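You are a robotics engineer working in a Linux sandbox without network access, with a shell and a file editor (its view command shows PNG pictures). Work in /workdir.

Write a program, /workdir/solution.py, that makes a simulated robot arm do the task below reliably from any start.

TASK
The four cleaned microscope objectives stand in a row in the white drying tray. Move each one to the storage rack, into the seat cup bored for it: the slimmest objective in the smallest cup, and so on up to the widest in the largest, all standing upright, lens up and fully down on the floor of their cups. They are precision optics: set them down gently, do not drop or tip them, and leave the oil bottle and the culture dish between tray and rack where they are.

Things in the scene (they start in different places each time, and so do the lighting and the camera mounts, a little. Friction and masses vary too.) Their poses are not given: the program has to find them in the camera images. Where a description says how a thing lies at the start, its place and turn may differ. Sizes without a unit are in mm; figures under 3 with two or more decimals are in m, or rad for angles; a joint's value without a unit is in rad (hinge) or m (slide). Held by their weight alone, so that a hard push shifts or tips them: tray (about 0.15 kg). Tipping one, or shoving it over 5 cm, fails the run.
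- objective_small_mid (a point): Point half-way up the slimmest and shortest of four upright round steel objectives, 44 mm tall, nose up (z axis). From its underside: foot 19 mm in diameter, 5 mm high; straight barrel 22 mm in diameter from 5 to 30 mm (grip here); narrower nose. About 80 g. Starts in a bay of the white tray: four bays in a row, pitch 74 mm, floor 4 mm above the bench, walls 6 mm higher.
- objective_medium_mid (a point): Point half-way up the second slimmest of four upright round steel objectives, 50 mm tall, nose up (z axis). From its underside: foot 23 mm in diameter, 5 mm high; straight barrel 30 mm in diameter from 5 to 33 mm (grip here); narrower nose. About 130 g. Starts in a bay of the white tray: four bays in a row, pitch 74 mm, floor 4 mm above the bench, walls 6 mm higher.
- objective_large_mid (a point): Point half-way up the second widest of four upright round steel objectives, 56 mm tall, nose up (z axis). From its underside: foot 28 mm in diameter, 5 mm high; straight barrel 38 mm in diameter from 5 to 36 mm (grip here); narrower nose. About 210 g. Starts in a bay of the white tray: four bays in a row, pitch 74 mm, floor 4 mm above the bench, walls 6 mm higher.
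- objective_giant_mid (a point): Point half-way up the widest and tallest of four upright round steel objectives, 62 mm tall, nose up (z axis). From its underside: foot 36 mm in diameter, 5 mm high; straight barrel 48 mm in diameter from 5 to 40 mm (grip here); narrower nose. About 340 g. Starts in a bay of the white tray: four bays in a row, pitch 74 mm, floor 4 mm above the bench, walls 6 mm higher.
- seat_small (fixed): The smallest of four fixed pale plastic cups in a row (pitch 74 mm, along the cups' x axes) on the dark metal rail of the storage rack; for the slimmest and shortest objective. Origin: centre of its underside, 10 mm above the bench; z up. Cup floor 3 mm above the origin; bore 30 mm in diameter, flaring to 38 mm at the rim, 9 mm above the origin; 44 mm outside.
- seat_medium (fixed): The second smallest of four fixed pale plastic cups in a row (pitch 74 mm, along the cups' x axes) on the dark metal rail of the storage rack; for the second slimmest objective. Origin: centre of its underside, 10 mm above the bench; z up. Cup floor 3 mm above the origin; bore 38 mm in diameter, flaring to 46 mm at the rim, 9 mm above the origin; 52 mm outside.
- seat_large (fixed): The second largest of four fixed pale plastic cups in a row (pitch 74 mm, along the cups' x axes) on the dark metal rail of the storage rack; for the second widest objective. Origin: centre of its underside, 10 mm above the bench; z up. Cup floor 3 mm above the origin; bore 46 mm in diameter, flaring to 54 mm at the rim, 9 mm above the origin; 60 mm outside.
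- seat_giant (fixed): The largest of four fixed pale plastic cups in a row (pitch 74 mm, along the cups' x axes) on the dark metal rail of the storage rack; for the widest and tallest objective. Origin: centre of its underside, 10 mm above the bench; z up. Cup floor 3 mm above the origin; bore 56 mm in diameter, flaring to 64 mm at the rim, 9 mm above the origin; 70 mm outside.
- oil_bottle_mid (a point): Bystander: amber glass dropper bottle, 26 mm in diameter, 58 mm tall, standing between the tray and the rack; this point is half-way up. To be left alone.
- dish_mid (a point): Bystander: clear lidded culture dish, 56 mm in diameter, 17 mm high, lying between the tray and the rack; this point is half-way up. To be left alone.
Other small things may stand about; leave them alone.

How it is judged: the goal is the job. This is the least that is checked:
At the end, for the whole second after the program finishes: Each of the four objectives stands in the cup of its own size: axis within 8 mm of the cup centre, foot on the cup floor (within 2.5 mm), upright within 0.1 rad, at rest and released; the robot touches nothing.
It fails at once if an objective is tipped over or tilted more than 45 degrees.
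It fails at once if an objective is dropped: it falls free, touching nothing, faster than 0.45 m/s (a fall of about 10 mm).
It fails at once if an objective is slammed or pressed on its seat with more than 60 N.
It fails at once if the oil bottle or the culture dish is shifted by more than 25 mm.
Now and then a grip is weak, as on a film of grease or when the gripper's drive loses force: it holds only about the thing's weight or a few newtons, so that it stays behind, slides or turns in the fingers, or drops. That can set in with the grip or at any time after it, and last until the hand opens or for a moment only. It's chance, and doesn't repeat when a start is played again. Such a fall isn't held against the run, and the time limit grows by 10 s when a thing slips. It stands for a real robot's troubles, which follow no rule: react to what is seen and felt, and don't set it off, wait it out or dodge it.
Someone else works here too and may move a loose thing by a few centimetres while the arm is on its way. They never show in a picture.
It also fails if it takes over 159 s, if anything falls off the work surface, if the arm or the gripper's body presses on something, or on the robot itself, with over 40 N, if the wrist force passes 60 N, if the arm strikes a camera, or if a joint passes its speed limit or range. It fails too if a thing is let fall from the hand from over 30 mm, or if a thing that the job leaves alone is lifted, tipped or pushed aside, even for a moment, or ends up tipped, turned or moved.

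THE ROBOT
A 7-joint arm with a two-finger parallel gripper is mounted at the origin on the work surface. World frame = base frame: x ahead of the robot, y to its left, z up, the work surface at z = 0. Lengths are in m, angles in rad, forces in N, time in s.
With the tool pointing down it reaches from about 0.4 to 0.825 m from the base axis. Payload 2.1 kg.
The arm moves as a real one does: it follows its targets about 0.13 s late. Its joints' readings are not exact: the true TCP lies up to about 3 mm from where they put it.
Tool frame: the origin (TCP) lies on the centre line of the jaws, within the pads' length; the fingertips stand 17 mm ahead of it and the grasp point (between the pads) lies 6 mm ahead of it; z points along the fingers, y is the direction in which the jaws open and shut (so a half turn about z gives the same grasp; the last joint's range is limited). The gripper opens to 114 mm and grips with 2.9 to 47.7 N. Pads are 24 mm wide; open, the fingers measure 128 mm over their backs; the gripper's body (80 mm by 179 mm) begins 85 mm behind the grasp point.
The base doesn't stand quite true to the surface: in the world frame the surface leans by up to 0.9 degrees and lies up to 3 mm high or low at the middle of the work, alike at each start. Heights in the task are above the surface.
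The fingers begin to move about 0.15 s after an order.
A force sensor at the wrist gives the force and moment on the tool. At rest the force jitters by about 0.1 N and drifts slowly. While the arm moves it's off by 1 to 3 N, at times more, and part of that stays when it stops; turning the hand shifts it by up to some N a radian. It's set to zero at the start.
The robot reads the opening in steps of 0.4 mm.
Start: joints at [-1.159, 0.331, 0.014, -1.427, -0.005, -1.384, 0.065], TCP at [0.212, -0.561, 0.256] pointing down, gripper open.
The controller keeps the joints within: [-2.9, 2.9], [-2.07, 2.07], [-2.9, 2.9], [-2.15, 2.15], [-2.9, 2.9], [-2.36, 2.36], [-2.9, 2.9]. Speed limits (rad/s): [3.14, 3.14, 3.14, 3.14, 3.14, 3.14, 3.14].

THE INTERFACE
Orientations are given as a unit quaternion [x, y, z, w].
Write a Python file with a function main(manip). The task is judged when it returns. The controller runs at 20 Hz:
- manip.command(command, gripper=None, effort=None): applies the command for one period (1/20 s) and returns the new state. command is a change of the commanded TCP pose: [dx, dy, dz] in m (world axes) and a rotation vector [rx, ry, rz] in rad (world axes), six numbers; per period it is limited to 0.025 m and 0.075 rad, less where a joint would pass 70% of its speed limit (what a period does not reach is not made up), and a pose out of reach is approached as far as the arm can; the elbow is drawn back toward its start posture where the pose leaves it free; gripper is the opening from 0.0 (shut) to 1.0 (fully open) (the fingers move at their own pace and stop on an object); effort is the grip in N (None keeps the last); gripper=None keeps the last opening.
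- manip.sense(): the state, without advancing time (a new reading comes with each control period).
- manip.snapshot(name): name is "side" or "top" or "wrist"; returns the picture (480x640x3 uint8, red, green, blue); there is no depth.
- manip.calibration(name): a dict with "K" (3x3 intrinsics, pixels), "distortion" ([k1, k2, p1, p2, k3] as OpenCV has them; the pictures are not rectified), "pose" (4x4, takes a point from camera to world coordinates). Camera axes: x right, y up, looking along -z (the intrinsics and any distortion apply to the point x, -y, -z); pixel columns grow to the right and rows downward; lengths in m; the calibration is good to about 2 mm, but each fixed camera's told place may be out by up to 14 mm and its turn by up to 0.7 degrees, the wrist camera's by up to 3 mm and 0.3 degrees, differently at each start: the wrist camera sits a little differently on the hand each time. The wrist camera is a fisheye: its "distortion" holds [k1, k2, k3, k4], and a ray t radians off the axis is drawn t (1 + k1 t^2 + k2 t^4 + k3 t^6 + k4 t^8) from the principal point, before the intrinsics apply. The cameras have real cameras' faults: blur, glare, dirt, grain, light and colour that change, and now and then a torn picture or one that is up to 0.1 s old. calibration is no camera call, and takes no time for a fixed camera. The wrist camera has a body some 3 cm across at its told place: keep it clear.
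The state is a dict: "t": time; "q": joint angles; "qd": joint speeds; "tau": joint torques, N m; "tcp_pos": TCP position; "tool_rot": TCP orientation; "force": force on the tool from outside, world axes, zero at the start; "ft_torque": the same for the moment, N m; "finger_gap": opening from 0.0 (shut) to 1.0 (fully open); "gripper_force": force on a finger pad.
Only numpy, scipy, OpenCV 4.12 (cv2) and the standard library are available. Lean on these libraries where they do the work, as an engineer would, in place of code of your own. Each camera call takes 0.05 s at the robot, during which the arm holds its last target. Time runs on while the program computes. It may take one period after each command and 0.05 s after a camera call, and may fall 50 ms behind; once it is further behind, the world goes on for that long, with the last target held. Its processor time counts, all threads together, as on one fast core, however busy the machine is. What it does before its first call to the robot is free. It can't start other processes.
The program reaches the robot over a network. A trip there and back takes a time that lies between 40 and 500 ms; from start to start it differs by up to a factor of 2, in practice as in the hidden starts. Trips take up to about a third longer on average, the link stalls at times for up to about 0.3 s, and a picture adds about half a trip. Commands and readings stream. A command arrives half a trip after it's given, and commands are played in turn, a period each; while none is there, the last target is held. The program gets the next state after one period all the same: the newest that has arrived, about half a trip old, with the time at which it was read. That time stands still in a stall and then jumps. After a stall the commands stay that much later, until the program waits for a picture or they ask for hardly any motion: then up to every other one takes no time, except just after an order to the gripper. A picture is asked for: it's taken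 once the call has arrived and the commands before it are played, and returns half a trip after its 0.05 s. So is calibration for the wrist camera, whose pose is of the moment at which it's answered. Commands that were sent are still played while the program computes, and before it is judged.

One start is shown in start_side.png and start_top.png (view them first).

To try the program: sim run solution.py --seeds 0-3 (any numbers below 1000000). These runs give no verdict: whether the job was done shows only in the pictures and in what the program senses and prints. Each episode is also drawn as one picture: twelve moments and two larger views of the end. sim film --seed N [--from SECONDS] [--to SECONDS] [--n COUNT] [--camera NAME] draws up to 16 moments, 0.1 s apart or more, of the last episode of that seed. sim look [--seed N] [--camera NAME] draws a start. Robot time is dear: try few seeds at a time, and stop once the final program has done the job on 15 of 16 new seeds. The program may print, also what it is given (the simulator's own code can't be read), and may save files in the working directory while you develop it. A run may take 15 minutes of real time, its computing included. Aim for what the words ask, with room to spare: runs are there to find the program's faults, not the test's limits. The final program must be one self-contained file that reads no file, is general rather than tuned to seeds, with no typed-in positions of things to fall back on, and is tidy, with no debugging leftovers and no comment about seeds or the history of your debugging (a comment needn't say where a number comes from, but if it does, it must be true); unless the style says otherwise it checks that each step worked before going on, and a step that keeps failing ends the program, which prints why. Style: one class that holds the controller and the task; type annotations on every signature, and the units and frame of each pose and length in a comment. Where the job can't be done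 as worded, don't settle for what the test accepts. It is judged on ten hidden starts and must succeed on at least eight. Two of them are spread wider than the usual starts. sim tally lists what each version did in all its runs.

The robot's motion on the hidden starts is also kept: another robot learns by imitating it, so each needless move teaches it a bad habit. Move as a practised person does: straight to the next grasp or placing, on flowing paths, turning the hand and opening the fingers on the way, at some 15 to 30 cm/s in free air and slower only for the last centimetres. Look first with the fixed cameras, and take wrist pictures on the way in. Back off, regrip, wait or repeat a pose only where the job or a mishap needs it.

View /workdir/start_side.png

View /workdir/start_top.png

```bash
cd /workdir; ls -la; sim --help; sim run --help; sim look --help; sim film --help; nproc; python3 -c "import cv2,scipy,numpy;print(cv2.__version__,scipy.__version__,numpy.__version__)"; python3 -c "import matplotlib"
```

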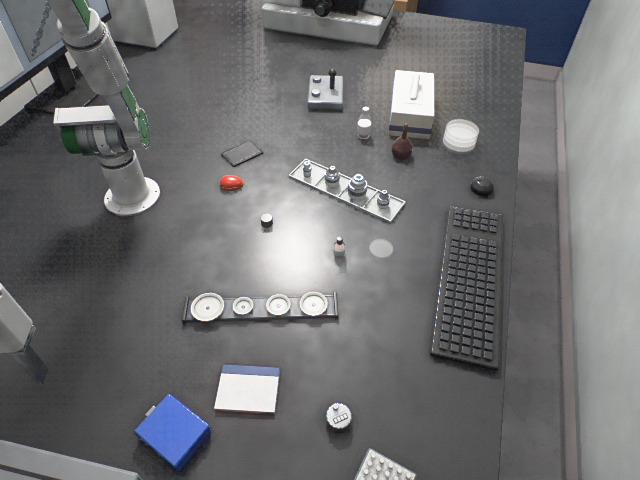

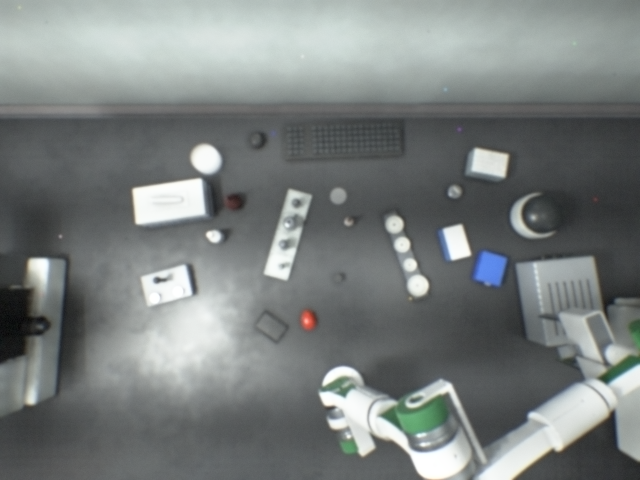

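```text
total 792
drwxr-xr-x  3 agent agent   4096 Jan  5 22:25 .
drwxr-xr-x 23 root  root    4096 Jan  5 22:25 ..
drwxr-xr-x  2 agent agent   4096 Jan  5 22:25 pics
-rw-r--r--  1 agent agent 451338 Jan  1  1970 start_side.png
-rw-r--r--  1 agent agent 341505 Jan  1  1970 start_top.png
usage: sim [-h] {run,look,film,tally} ...

positional arguments:
  {run,look,film,tally}

options:
  -h, --help            show this help message and exit
usage: sim run [-h] [--seeds SEEDS] [--film] program

positional arguments:
  program

options:
  -h, --help     show this help message and exit
  --seeds SEEDS
  --film
usage: sim look [-h] [--seed SEED] [--camera CAMERA]

options:
  -h, --help       show this help message and exit
  --seed SEED
  --camera CAMERA
usage: sim film [-h] [--seed SEED] [--from START] [--to STOP] [--n N]
                [--camera CAMERA]

options:
  -h, --help       show this help message and exit
  --seed SEED
  --from START
  --to STOP
  --n N
  --camera CAMERA
4
4.12.0 1.16.1 2.3.5
Traceback (most recent call last):
  File "<string>", line 1, in <module>
    import matplotlib
ModuleNotFoundError: No module named 'matplotlib'
```

```bash
cd /workdir; for s in 1 2 3; do sim look --seed $s; done; sim look --seed 1 --camera wrist; ls pics; sim tally
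```

```text
picture: /workdir/pics/look_1.png
picture: /workdir/pics/look_2.png
picture: /workdir/pics/look_3.png
picture: /workdir/pics/look_4.png
look_1.png
look_2.png
look_3.png
look_4.png
no runs yet
```

View /workdir/pics/look_1.png

View /workdir/pics/look_2.png

View /workdir/pics/look_3.png

View /workdir/pics/look_4.png

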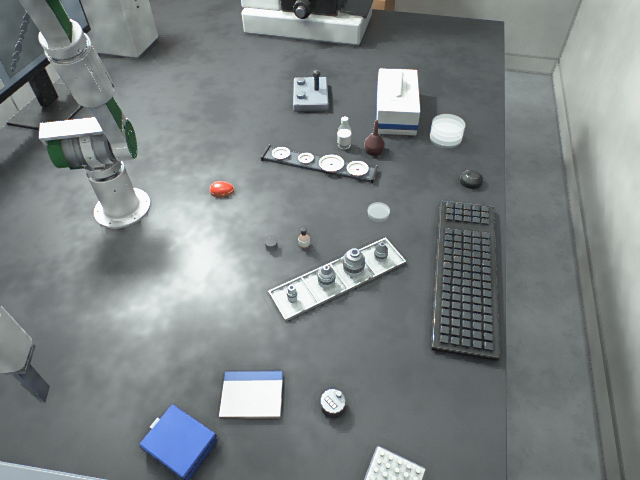

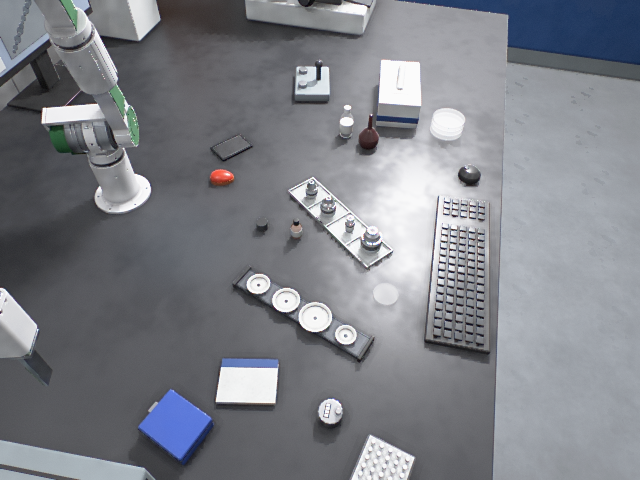

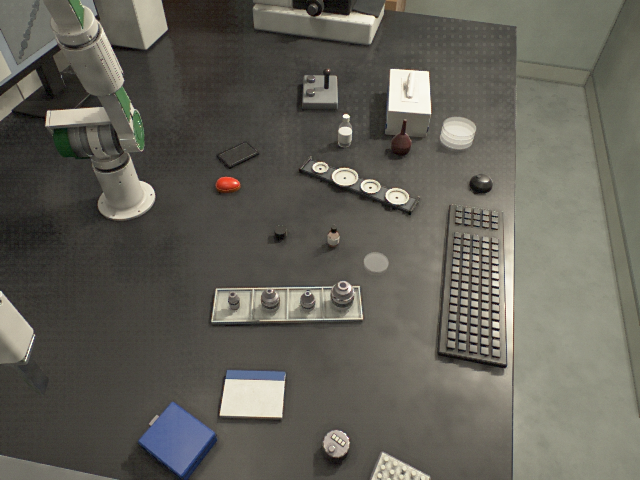

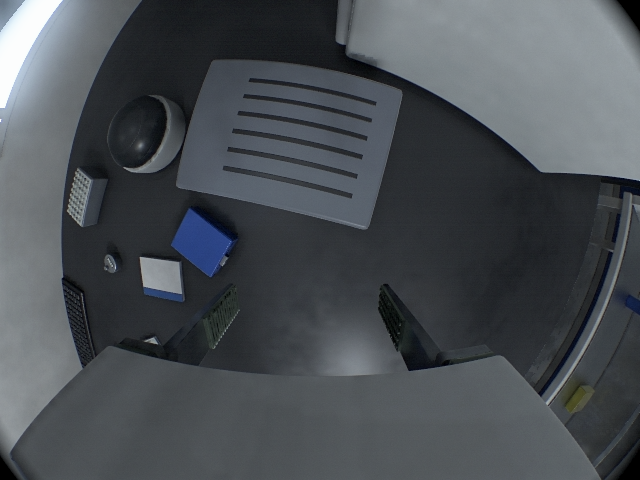

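```bash
cd /workdir; mkdir -p dev data; cat > dev/probe0.py <<'E'
import numpy as np, pickle, time
def main(m):
    np.set_printoptions(precision=4,suppress=True)
    s=m.sense(); print(s)
    d={'s':s}
    for n in ('side','top','wrist'):
        c=m.calibration(n); print(n,c, m.sense()['t'])
        d[n]=(c,[m.snapshot(n) for _ in range(2)]); print(m.sense()['t'])
    pickle.dump(d,open('/workdir/data/p0_%d.pkl'%int(time.time()*1000),'wb'))
E
time sim run dev/probe0.py --seeds 1; ls data
```

```text
seed 1: ran (2.23 s)
  peaks (forces smoothed over 0.04 s; joint_speed as a share of its limit): {'wrist_N': 0.3, 'joint_speed': 0.01}
  printed:
    {'t': 0.0, 'q': array([-1.1606,  0.3347,  0.0171, -1.4315, -0.0003, -1.3803,  0.0655]), 'qd': array([-0.0109,  0.0038, -0.0036,  0.0018,  0.0008,  0.0097,  0.0047]), 'tau': array([  0.2365, -19.287 ,  -0.7925,  10.062 ,  -0.3339,  -0.0301,
             0.0082]), 'tcp_pos': array([ 0.2136, -0.5603,  0.2509]), 'tool_rot': array([ 0.8225, -0.5687, -0.0007, -0.0035]), 'force': array([0., 0., 0.]), 'ft_torque': array([ 0.0022, -0.0051,  0.0015]), 'gripper_force': 0.0, 'finger_gap': 1.0014091949973578}
    side {'K': array([[489.59,   0.  , 316.41],
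           [  0.  , 489.59, 217.19],
           [  0.  ,   0.  ,   1.  ]]), 'distortion': array([0., 0., 0., 0., 0.]), 'pose': array([[ 0.9687, -0.1622,  0.1881,  0.7258],
           [ 0.2467,  0.7155, -0.6536, -0.7192],
           [-0.0286,  0.6795,  0.7331,  0.8908],
           [ 0.    ,  0.    ,  0.    ,  1.    ]])} 0.0
    0.2667
    top {'K': array([[348.2933,   0.    , 329.1533],
           [  0.    , 348.2933, 239.02  ],
           [  0.    ,   0.    ,   1.    ]]), 'distortion': array([0., 0., 0., 0., 0.]), 'pose': array([[-0.0198,  0.9924, -0.1214,  0.3596],
           [-0.9998, -0.0196,  0.0025,  0.0449],
           [ 0.0001,  0.1215,  0.9926,  1.2083],
           [ 0.    ,  0.    ,  0.    ,  1.    ]])} 0.2667
    0.5583
    wrist {'K': array([[247.696,   0.   , 322.44 ],
           [  0.   , 247.84 , 260.308],
           [  0.   ,   0.   ,   1.   ]]), 'distortion': array([-0.0238,  0.0027, -0.0012, -0.0003]), 'pose': array([[-0.9357,  0.3416,  0.0883,  0.2297],
           [-0.3527, -0.9021, -0.2487, -0.6365],
           [-0.0053, -0.2639,  0.9645,  0.4125],
           [ 0.    ,  0.    ,  0.    ,  1.    ]])} 0.625
    0.9
1 run
p0_1799187970891.pkl

real	0m3.485s
user	0m0.019s
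sys	0m0.005s
```

```bash
cd /workdir; cat > dev/rect.py <<'E'
import numpy as np, cv2, pickle, glob
def proj(c,P):
    T=np.linalg.inv(c['pose']); p=P@T[:3,:3].T+T[:3,3]; p=p*[1,-1,-1]
    K=c['K']; return np.stack([K[0,0]*p[...,0]/p[...,2]+K[0,2],K[1,1]*p[...,1]/p[...,2]+K[1,2]],-1)
def rect(c,im,z,res=.001):
    X,Y=np.meshgrid(np.arange(.2,.95,res),np.arange(.55,-.55,-res))
    uv=proj(c,np.stack([X,Y,X*0+z],-1)).astype('f4')
    return cv2.remap(im,uv,None,cv2.INTER_CUBIC)
if __name__=='__main__':
    d=pickle.load(open(glob.glob('data/p0*')[0],'rb'))
    cv2.imwrite('pics/a.png',np.hstack([rect(d[n][0],d[n][1][0],.012) for n in('side','top')])[...,::-1])
E
python3 dev/rect.py
```

View /workdir/pics/a.png

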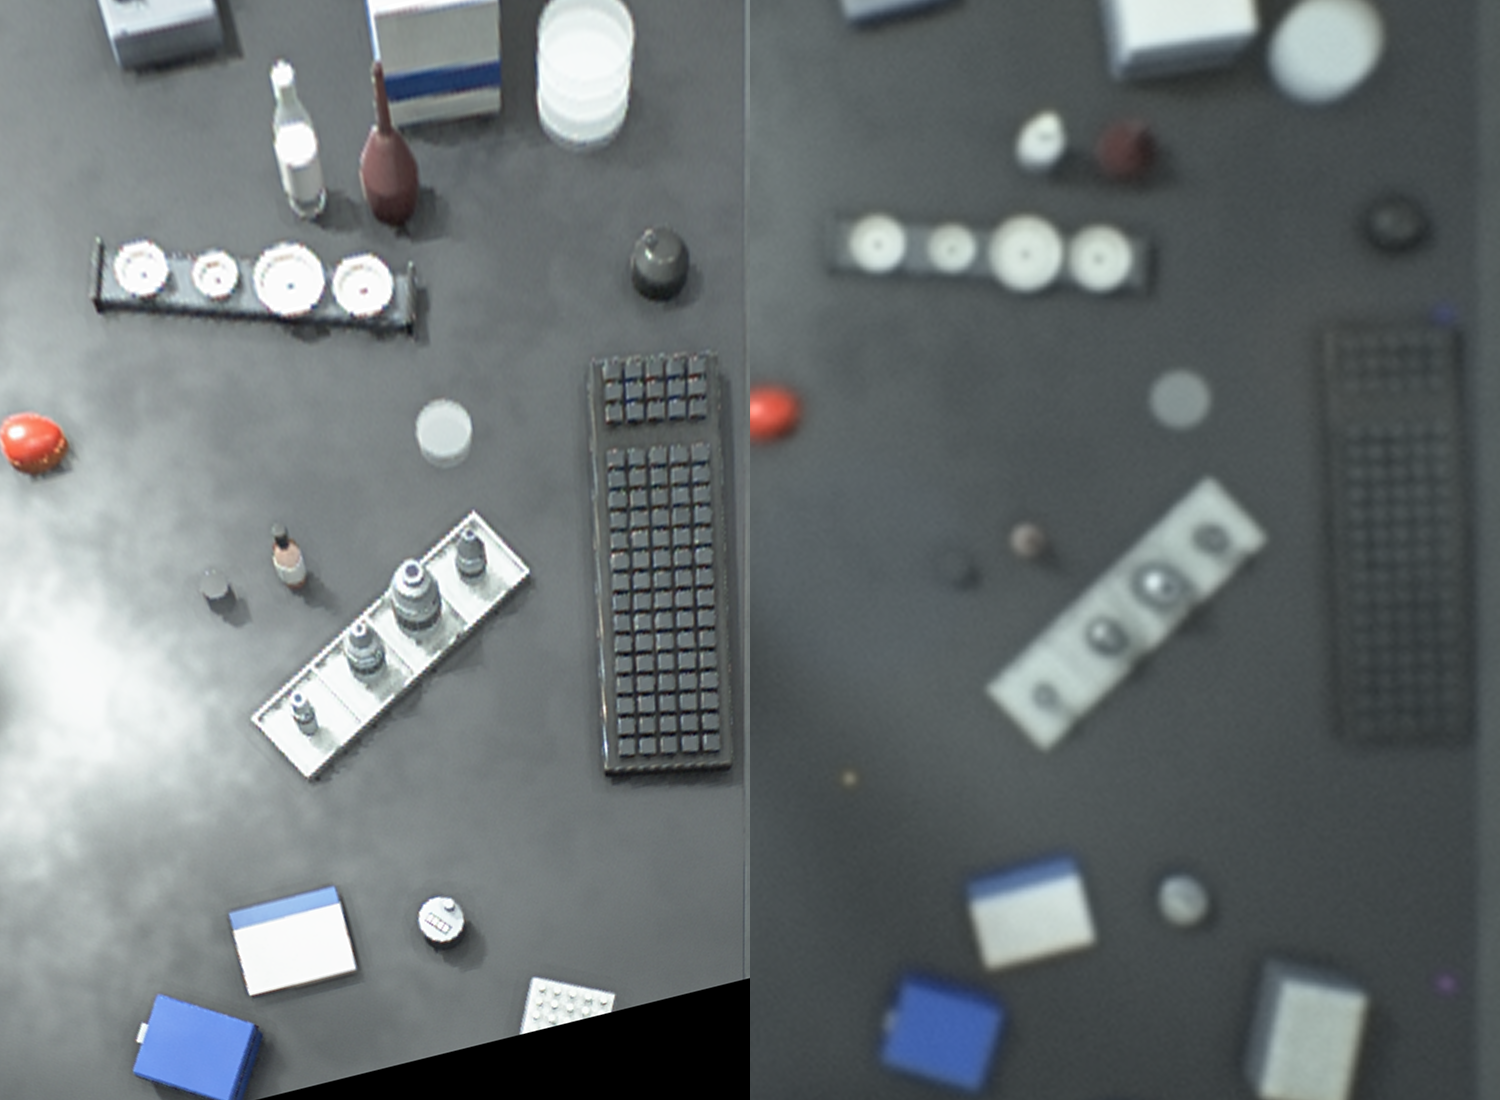

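```bash
cd /workdir; cat > dev/probe1.py <<'E'
import numpy as np, pickle, time
from scipy.spatial.transform import Rotation as R
def main(m):
    np.set_printoptions(precision=4,suppress=True)
    s=m.sense(); log=[]; shots=[]
    st={'p':s['tcp_pos'].copy(),'r':R.from_quat(s['tool_rot'])}
    def go(p,yaw,T):
        p=np.array(p); r=R.from_euler('z',yaw,degrees=True)*R.from_euler('x',np.pi)
        dp=p-st['p']; dr=(r*st['r'].inv()).as_rotvec(); n=int(T*20)
        u=np.linspace(0,1,n+1); u=10*u**3-15*u**4+6*u**5
        for du in list(np.diff(u))+[0]*10:
            st['p']=st['p']+dp*du
            s=m.command(np.r_[dp*du,dr*du]); log.append((st['p'].copy(),s))
        st['r']=r
        print(p,s['tcp_pos']-p,(R.from_quat(s['tool_rot'])*r.inv()).as_rotvec(),s['force'],s['q'])
        im=m.snapshot('wrist'); c=m.calibration('wrist'); s=m.sense(); shots.append((im,c,s))
        T=np.eye(4);T[:3,:3]=R.from_quat(s['tool_rot']).as_matrix();T[:3,3]=s['tcp_pos']
        H=np.linalg.inv(T)@c['pose'];print('   ',H[:3,3],R.from_matrix(H[:3,:3]).as_rotvec())
    go([.5,-.15,.2],42,2.5)
    go([.5,-.15,.10],42,1)
    go([.61,-.05,.10],42,1)
    go([.47,.28,.16],-4,2)
    go([.40,.29,.10],-4,1)
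    go([.40,.29,.06],-4,1)
    pickle.dump((log,shots),open('/workdir/data/p1.pkl','wb'))
E
sim run dev/probe1.py --seeds 1; python3 -c "
import pickle,cv2,numpy as np
l,s=pickle.load(open('data/p1.pkl','rb'));I=[x[0] for x in s]
cv2.imwrite('pics/a.png',np.vstack([np.hstack(I[i:i+2]) for i in (0,2,4)])[...,::-1])
np.set_printoptions(precision=4,suppress=True)
for p,x in l[:90:2]: print(x['t'],p,x['tcp_pos']-p,x['force'])
"
```

View /workdir/pics/a.png

```text
seed 1: ran (14.13 s)
  peaks (forces smoothed over 0.04 s; joint_speed as a share of its limit): {'wrist_N': 1.15, 'joint_speed': 0.43}
  printed:
    [ 0.5  -0.15  0.2 ] [-0.0031 -0.0029  0.0046] [-0.0002 -0.0051 -0.0041] [-0.6679  2.1946 -0.2525] [-0.4584  0.1595  0.2632 -1.7605 -0.0432 -1.2222 -0.9128]
        [ 0.0761  0.0112 -0.1621] [2.0814 2.0823 0.2743]
    [ 0.5  -0.15  0.1 ] [-0.0035 -0.0017  0.0038] [-0.0001 -0.0046 -0.0017] [ 0.1323  1.9922 -0.2179] [-0.3311  0.2706  0.1244 -1.8684 -0.0383 -1.0003 -0.9221]
        [ 0.0761  0.0111 -0.162 ] [2.0814 2.0823 0.2746]
    [ 0.61 -0.05  0.1 ] [-0.0023 -0.0028  0.0047] [-0.0004 -0.0063 -0.0038] [-0.0455  2.7435  0.344 ] [-0.1172  0.4366  0.1213 -1.6285 -0.0587 -1.0737 -0.7086]
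        [ 0.0761  0.0112 -0.1621] [2.0813 2.0824 0.2743]
    [0.47 0.28 0.16] [-0.0009 -0.0025  0.0052] [-0.0048 -0.0061 -0.0035] [0.3529 1.3332 0.0314] [ 0.5648  0.269   0.0505 -1.7184 -0.0228 -1.1524  0.696 ]
        [ 0.0761  0.0112 -0.1621] [2.0813 2.0824 0.2743]
    [0.4  0.29 0.1 ] [-0.0019 -0.0016  0.0049] [-0.0054 -0.005  -0.001 ] [ 0.574   1.5385 -0.0898] [ 0.6973  0.2364  0.0112 -1.9144 -0.012  -0.9905  0.7855]
        [ 0.0761  0.0112 -0.1621] [2.0814 2.0823 0.2743]
    [0.4  0.29 0.06] [-0.0019 -0.0016  0.0044] [-0.0058 -0.0044 -0.0007] [0.555  1.5678 0.4965] [ 0.7271  0.2958 -0.0236 -1.9474 -0.0005 -0.8989  0.7754]
        [ 0.0761  0.0112 -0.1621] [2.0813 2.0823 0.2743]
seed 1 drawn, picture: /workdir/pics/film_2_1.png
1 run
0.025 [ 0.2136 -0.5603  0.2509] [-0.0002 -0.0001 -0.    ] [-0.4461 -0.494  -0.3997]
0.1167 [ 0.2141 -0.5595  0.2508] [-0.0001 -0.0006  0.    ] [ 0.222   0.4454 -0.144 ]
0.225 [ 0.216  -0.5568  0.2505] [-0.0024 -0.0035  0.0004] [ 0.4371 -0.1141 -0.4879]
0.325 [ 0.2199 -0.5513  0.2498] [-0.0063 -0.0089  0.0018] [ 0.1474 -0.0964  0.1802]
0.4167 [ 0.2261 -0.5424  0.2487] [-0.0118 -0.0151  0.0039] [-0.3334  0.2473  0.3493]
0.5083 [ 0.2349 -0.5298  0.2471] [-0.0172 -0.0224  0.0057] [-0.4459  0.9012  1.0467]
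0.625 [ 0.2463 -0.5134  0.2451] [-0.0206 -0.0276  0.0072] [-0.6972  1.0322 -0.442 ]
0.725 [ 0.2603 -0.4934  0.2426] [-0.0249 -0.0342  0.0084] [-0.3701 -0.2185 -2.8525]
0.825 [ 0.2765 -0.4701  0.2397] [-0.0291 -0.0406  0.0094] [-0.5562 -0.2099 -0.6772]
0.9167 [ 0.2948 -0.444   0.2365] [-0.0342 -0.048   0.0104] [-1.2237  0.4596 -1.1584]
1.0167 [ 0.3145 -0.4157  0.233 ] [-0.0374 -0.0529  0.0111] [ 0.3153 -0.9637  0.9565]
1.125 [ 0.3354 -0.3858  0.2293] [-0.0383 -0.0544  0.0114] [-1.1218  0.1839 -0.7741]
1.2167 [ 0.3568 -0.3552  0.2255] [-0.0418 -0.0592  0.0121] [ 0.1642  1.1511 -0.7463]
1.3083 [ 0.3782 -0.3245  0.2217] [-0.0446 -0.063   0.0126] [-0.7366  1.624   2.4059]
1.4167 [ 0.399  -0.2947  0.218 ] [-0.0432 -0.0605  0.0123] [ 2.1457  0.9053 -0.1812]
1.5167 [ 0.4188 -0.2663  0.2144] [-0.0419 -0.0587  0.012 ] [ 0.8608 -0.0754  0.7174]
1.625 [ 0.437  -0.2402  0.2112] [-0.0374 -0.0525  0.0114] [-0.7972  3.5434 -1.9861]
1.7167 [ 0.4533 -0.2169  0.2083] [-0.0349 -0.0494  0.0113] [-0.7656  0.8181 -1.1708]
1.825 [ 0.4672 -0.1969  0.2058] [-0.0294 -0.041   0.0118] [1.3784 3.3977 2.6319]
1.9167 [ 0.4787 -0.1805  0.2038] [-0.0267 -0.0361  0.0113] [0.8607 2.3739 1.6433]
2.025 [ 0.4875 -0.1679  0.2022] [-0.0225 -0.0264  0.0086] [-0.3927  2.2028 -1.0394]
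2.125 [ 0.4937 -0.159   0.2011] [-0.0182 -0.0191  0.0073] [-0.6529  4.3083  0.0002]
2.2167 [ 0.4975 -0.1535  0.2004] [-0.014  -0.0134  0.0066] [ 1.3967  2.7095 -1.3672]
2.3167 [ 0.4994 -0.1508  0.2001] [-0.0088 -0.0075  0.0059] [1.2323 2.6379 0.4591]
2.425 [ 0.5  -0.15  0.2 ] [-0.0045 -0.0027  0.0052] [-0.0489  1.929  -0.0484]
2.5167 [ 0.5  -0.15  0.2 ] [-0.0028 -0.0012  0.0048] [-0.3019  2.4487  0.3538]
2.6167 [ 0.5  -0.15  0.2 ] [-0.0023 -0.0015  0.0047] [0.1805 2.4218 0.2121]
2.725 [ 0.5  -0.15  0.2 ] [-0.0029 -0.0033  0.0046] [0.0877 1.7373 0.0432]
2.825 [ 0.5  -0.15  0.2 ] [-0.0039 -0.0055  0.0046] [-0.1749  1.2638 -0.05  ]
2.9167 [ 0.5  -0.15  0.2 ] [-0.0036 -0.0035  0.0045] [-0.4502  2.0926 -0.2256]
3.2333 [ 0.5    -0.15    0.1999] [-0.0021 -0.0013  0.0047] [ 0.1876  2.3226 -0.3526]
3.3417 [ 0.5    -0.15    0.1973] [-0.0019 -0.0011  0.0073] [-0.2268  2.2907 -0.2278]
3.4417 [ 0.5    -0.15    0.1896] [-0.0017 -0.0011  0.0143] [-0.0365  2.1045  0.5162]
3.5333 [ 0.5    -0.15    0.1765] [-0.0009 -0.0013  0.0255] [-1.7923  2.3784 -0.0434]
3.6333 [ 0.5    -0.15    0.1593] [ 0.002  -0.0018  0.0347] [ 0.9862  2.0211 -1.1927]
3.7333 [ 0.5    -0.15    0.1407] [ 0.     -0.0011  0.0391] [ 0.4989  2.7797 -0.5066]
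3.8417 [ 0.5    -0.15    0.1235] [-0.0015 -0.0009  0.0376] [-0.2576  2.8732 -0.5523]
3.9417 [ 0.5    -0.15    0.1104] [-0.0016 -0.0008  0.0327] [-1.5793  1.5249 -3.1744]
4.0417 [ 0.5    -0.15    0.1027] [-0.0018 -0.0007  0.0242] [-0.0721  3.2109 -0.4087]
4.1417 [ 0.5    -0.15    0.1001] [-0.0017 -0.0004  0.0146] [0.4781 2.783  0.243 ]
4.2333 [ 0.5  -0.15  0.1 ] [-0.0013  0.0004  0.0082] [ 0.261   1.7124 -0.8799]
4.3333 [ 0.5  -0.15  0.1 ] [-0.0005  0.0015  0.0056] [-0.2125  2.1541  0.1564]
4.4417 [ 0.5  -0.15  0.1 ] [-0.0008  0.0012  0.0049] [-0.2133  2.0322  0.054 ]
4.5417 [ 0.5  -0.15  0.1 ] [-0.0018 -0.      0.0045] [0.3457 2.2626 0.1777]
4.6417 [ 0.5  -0.15  0.1 ] [-0.0031 -0.0016  0.004 ] [0.4116 1.9233 0.1719]
```

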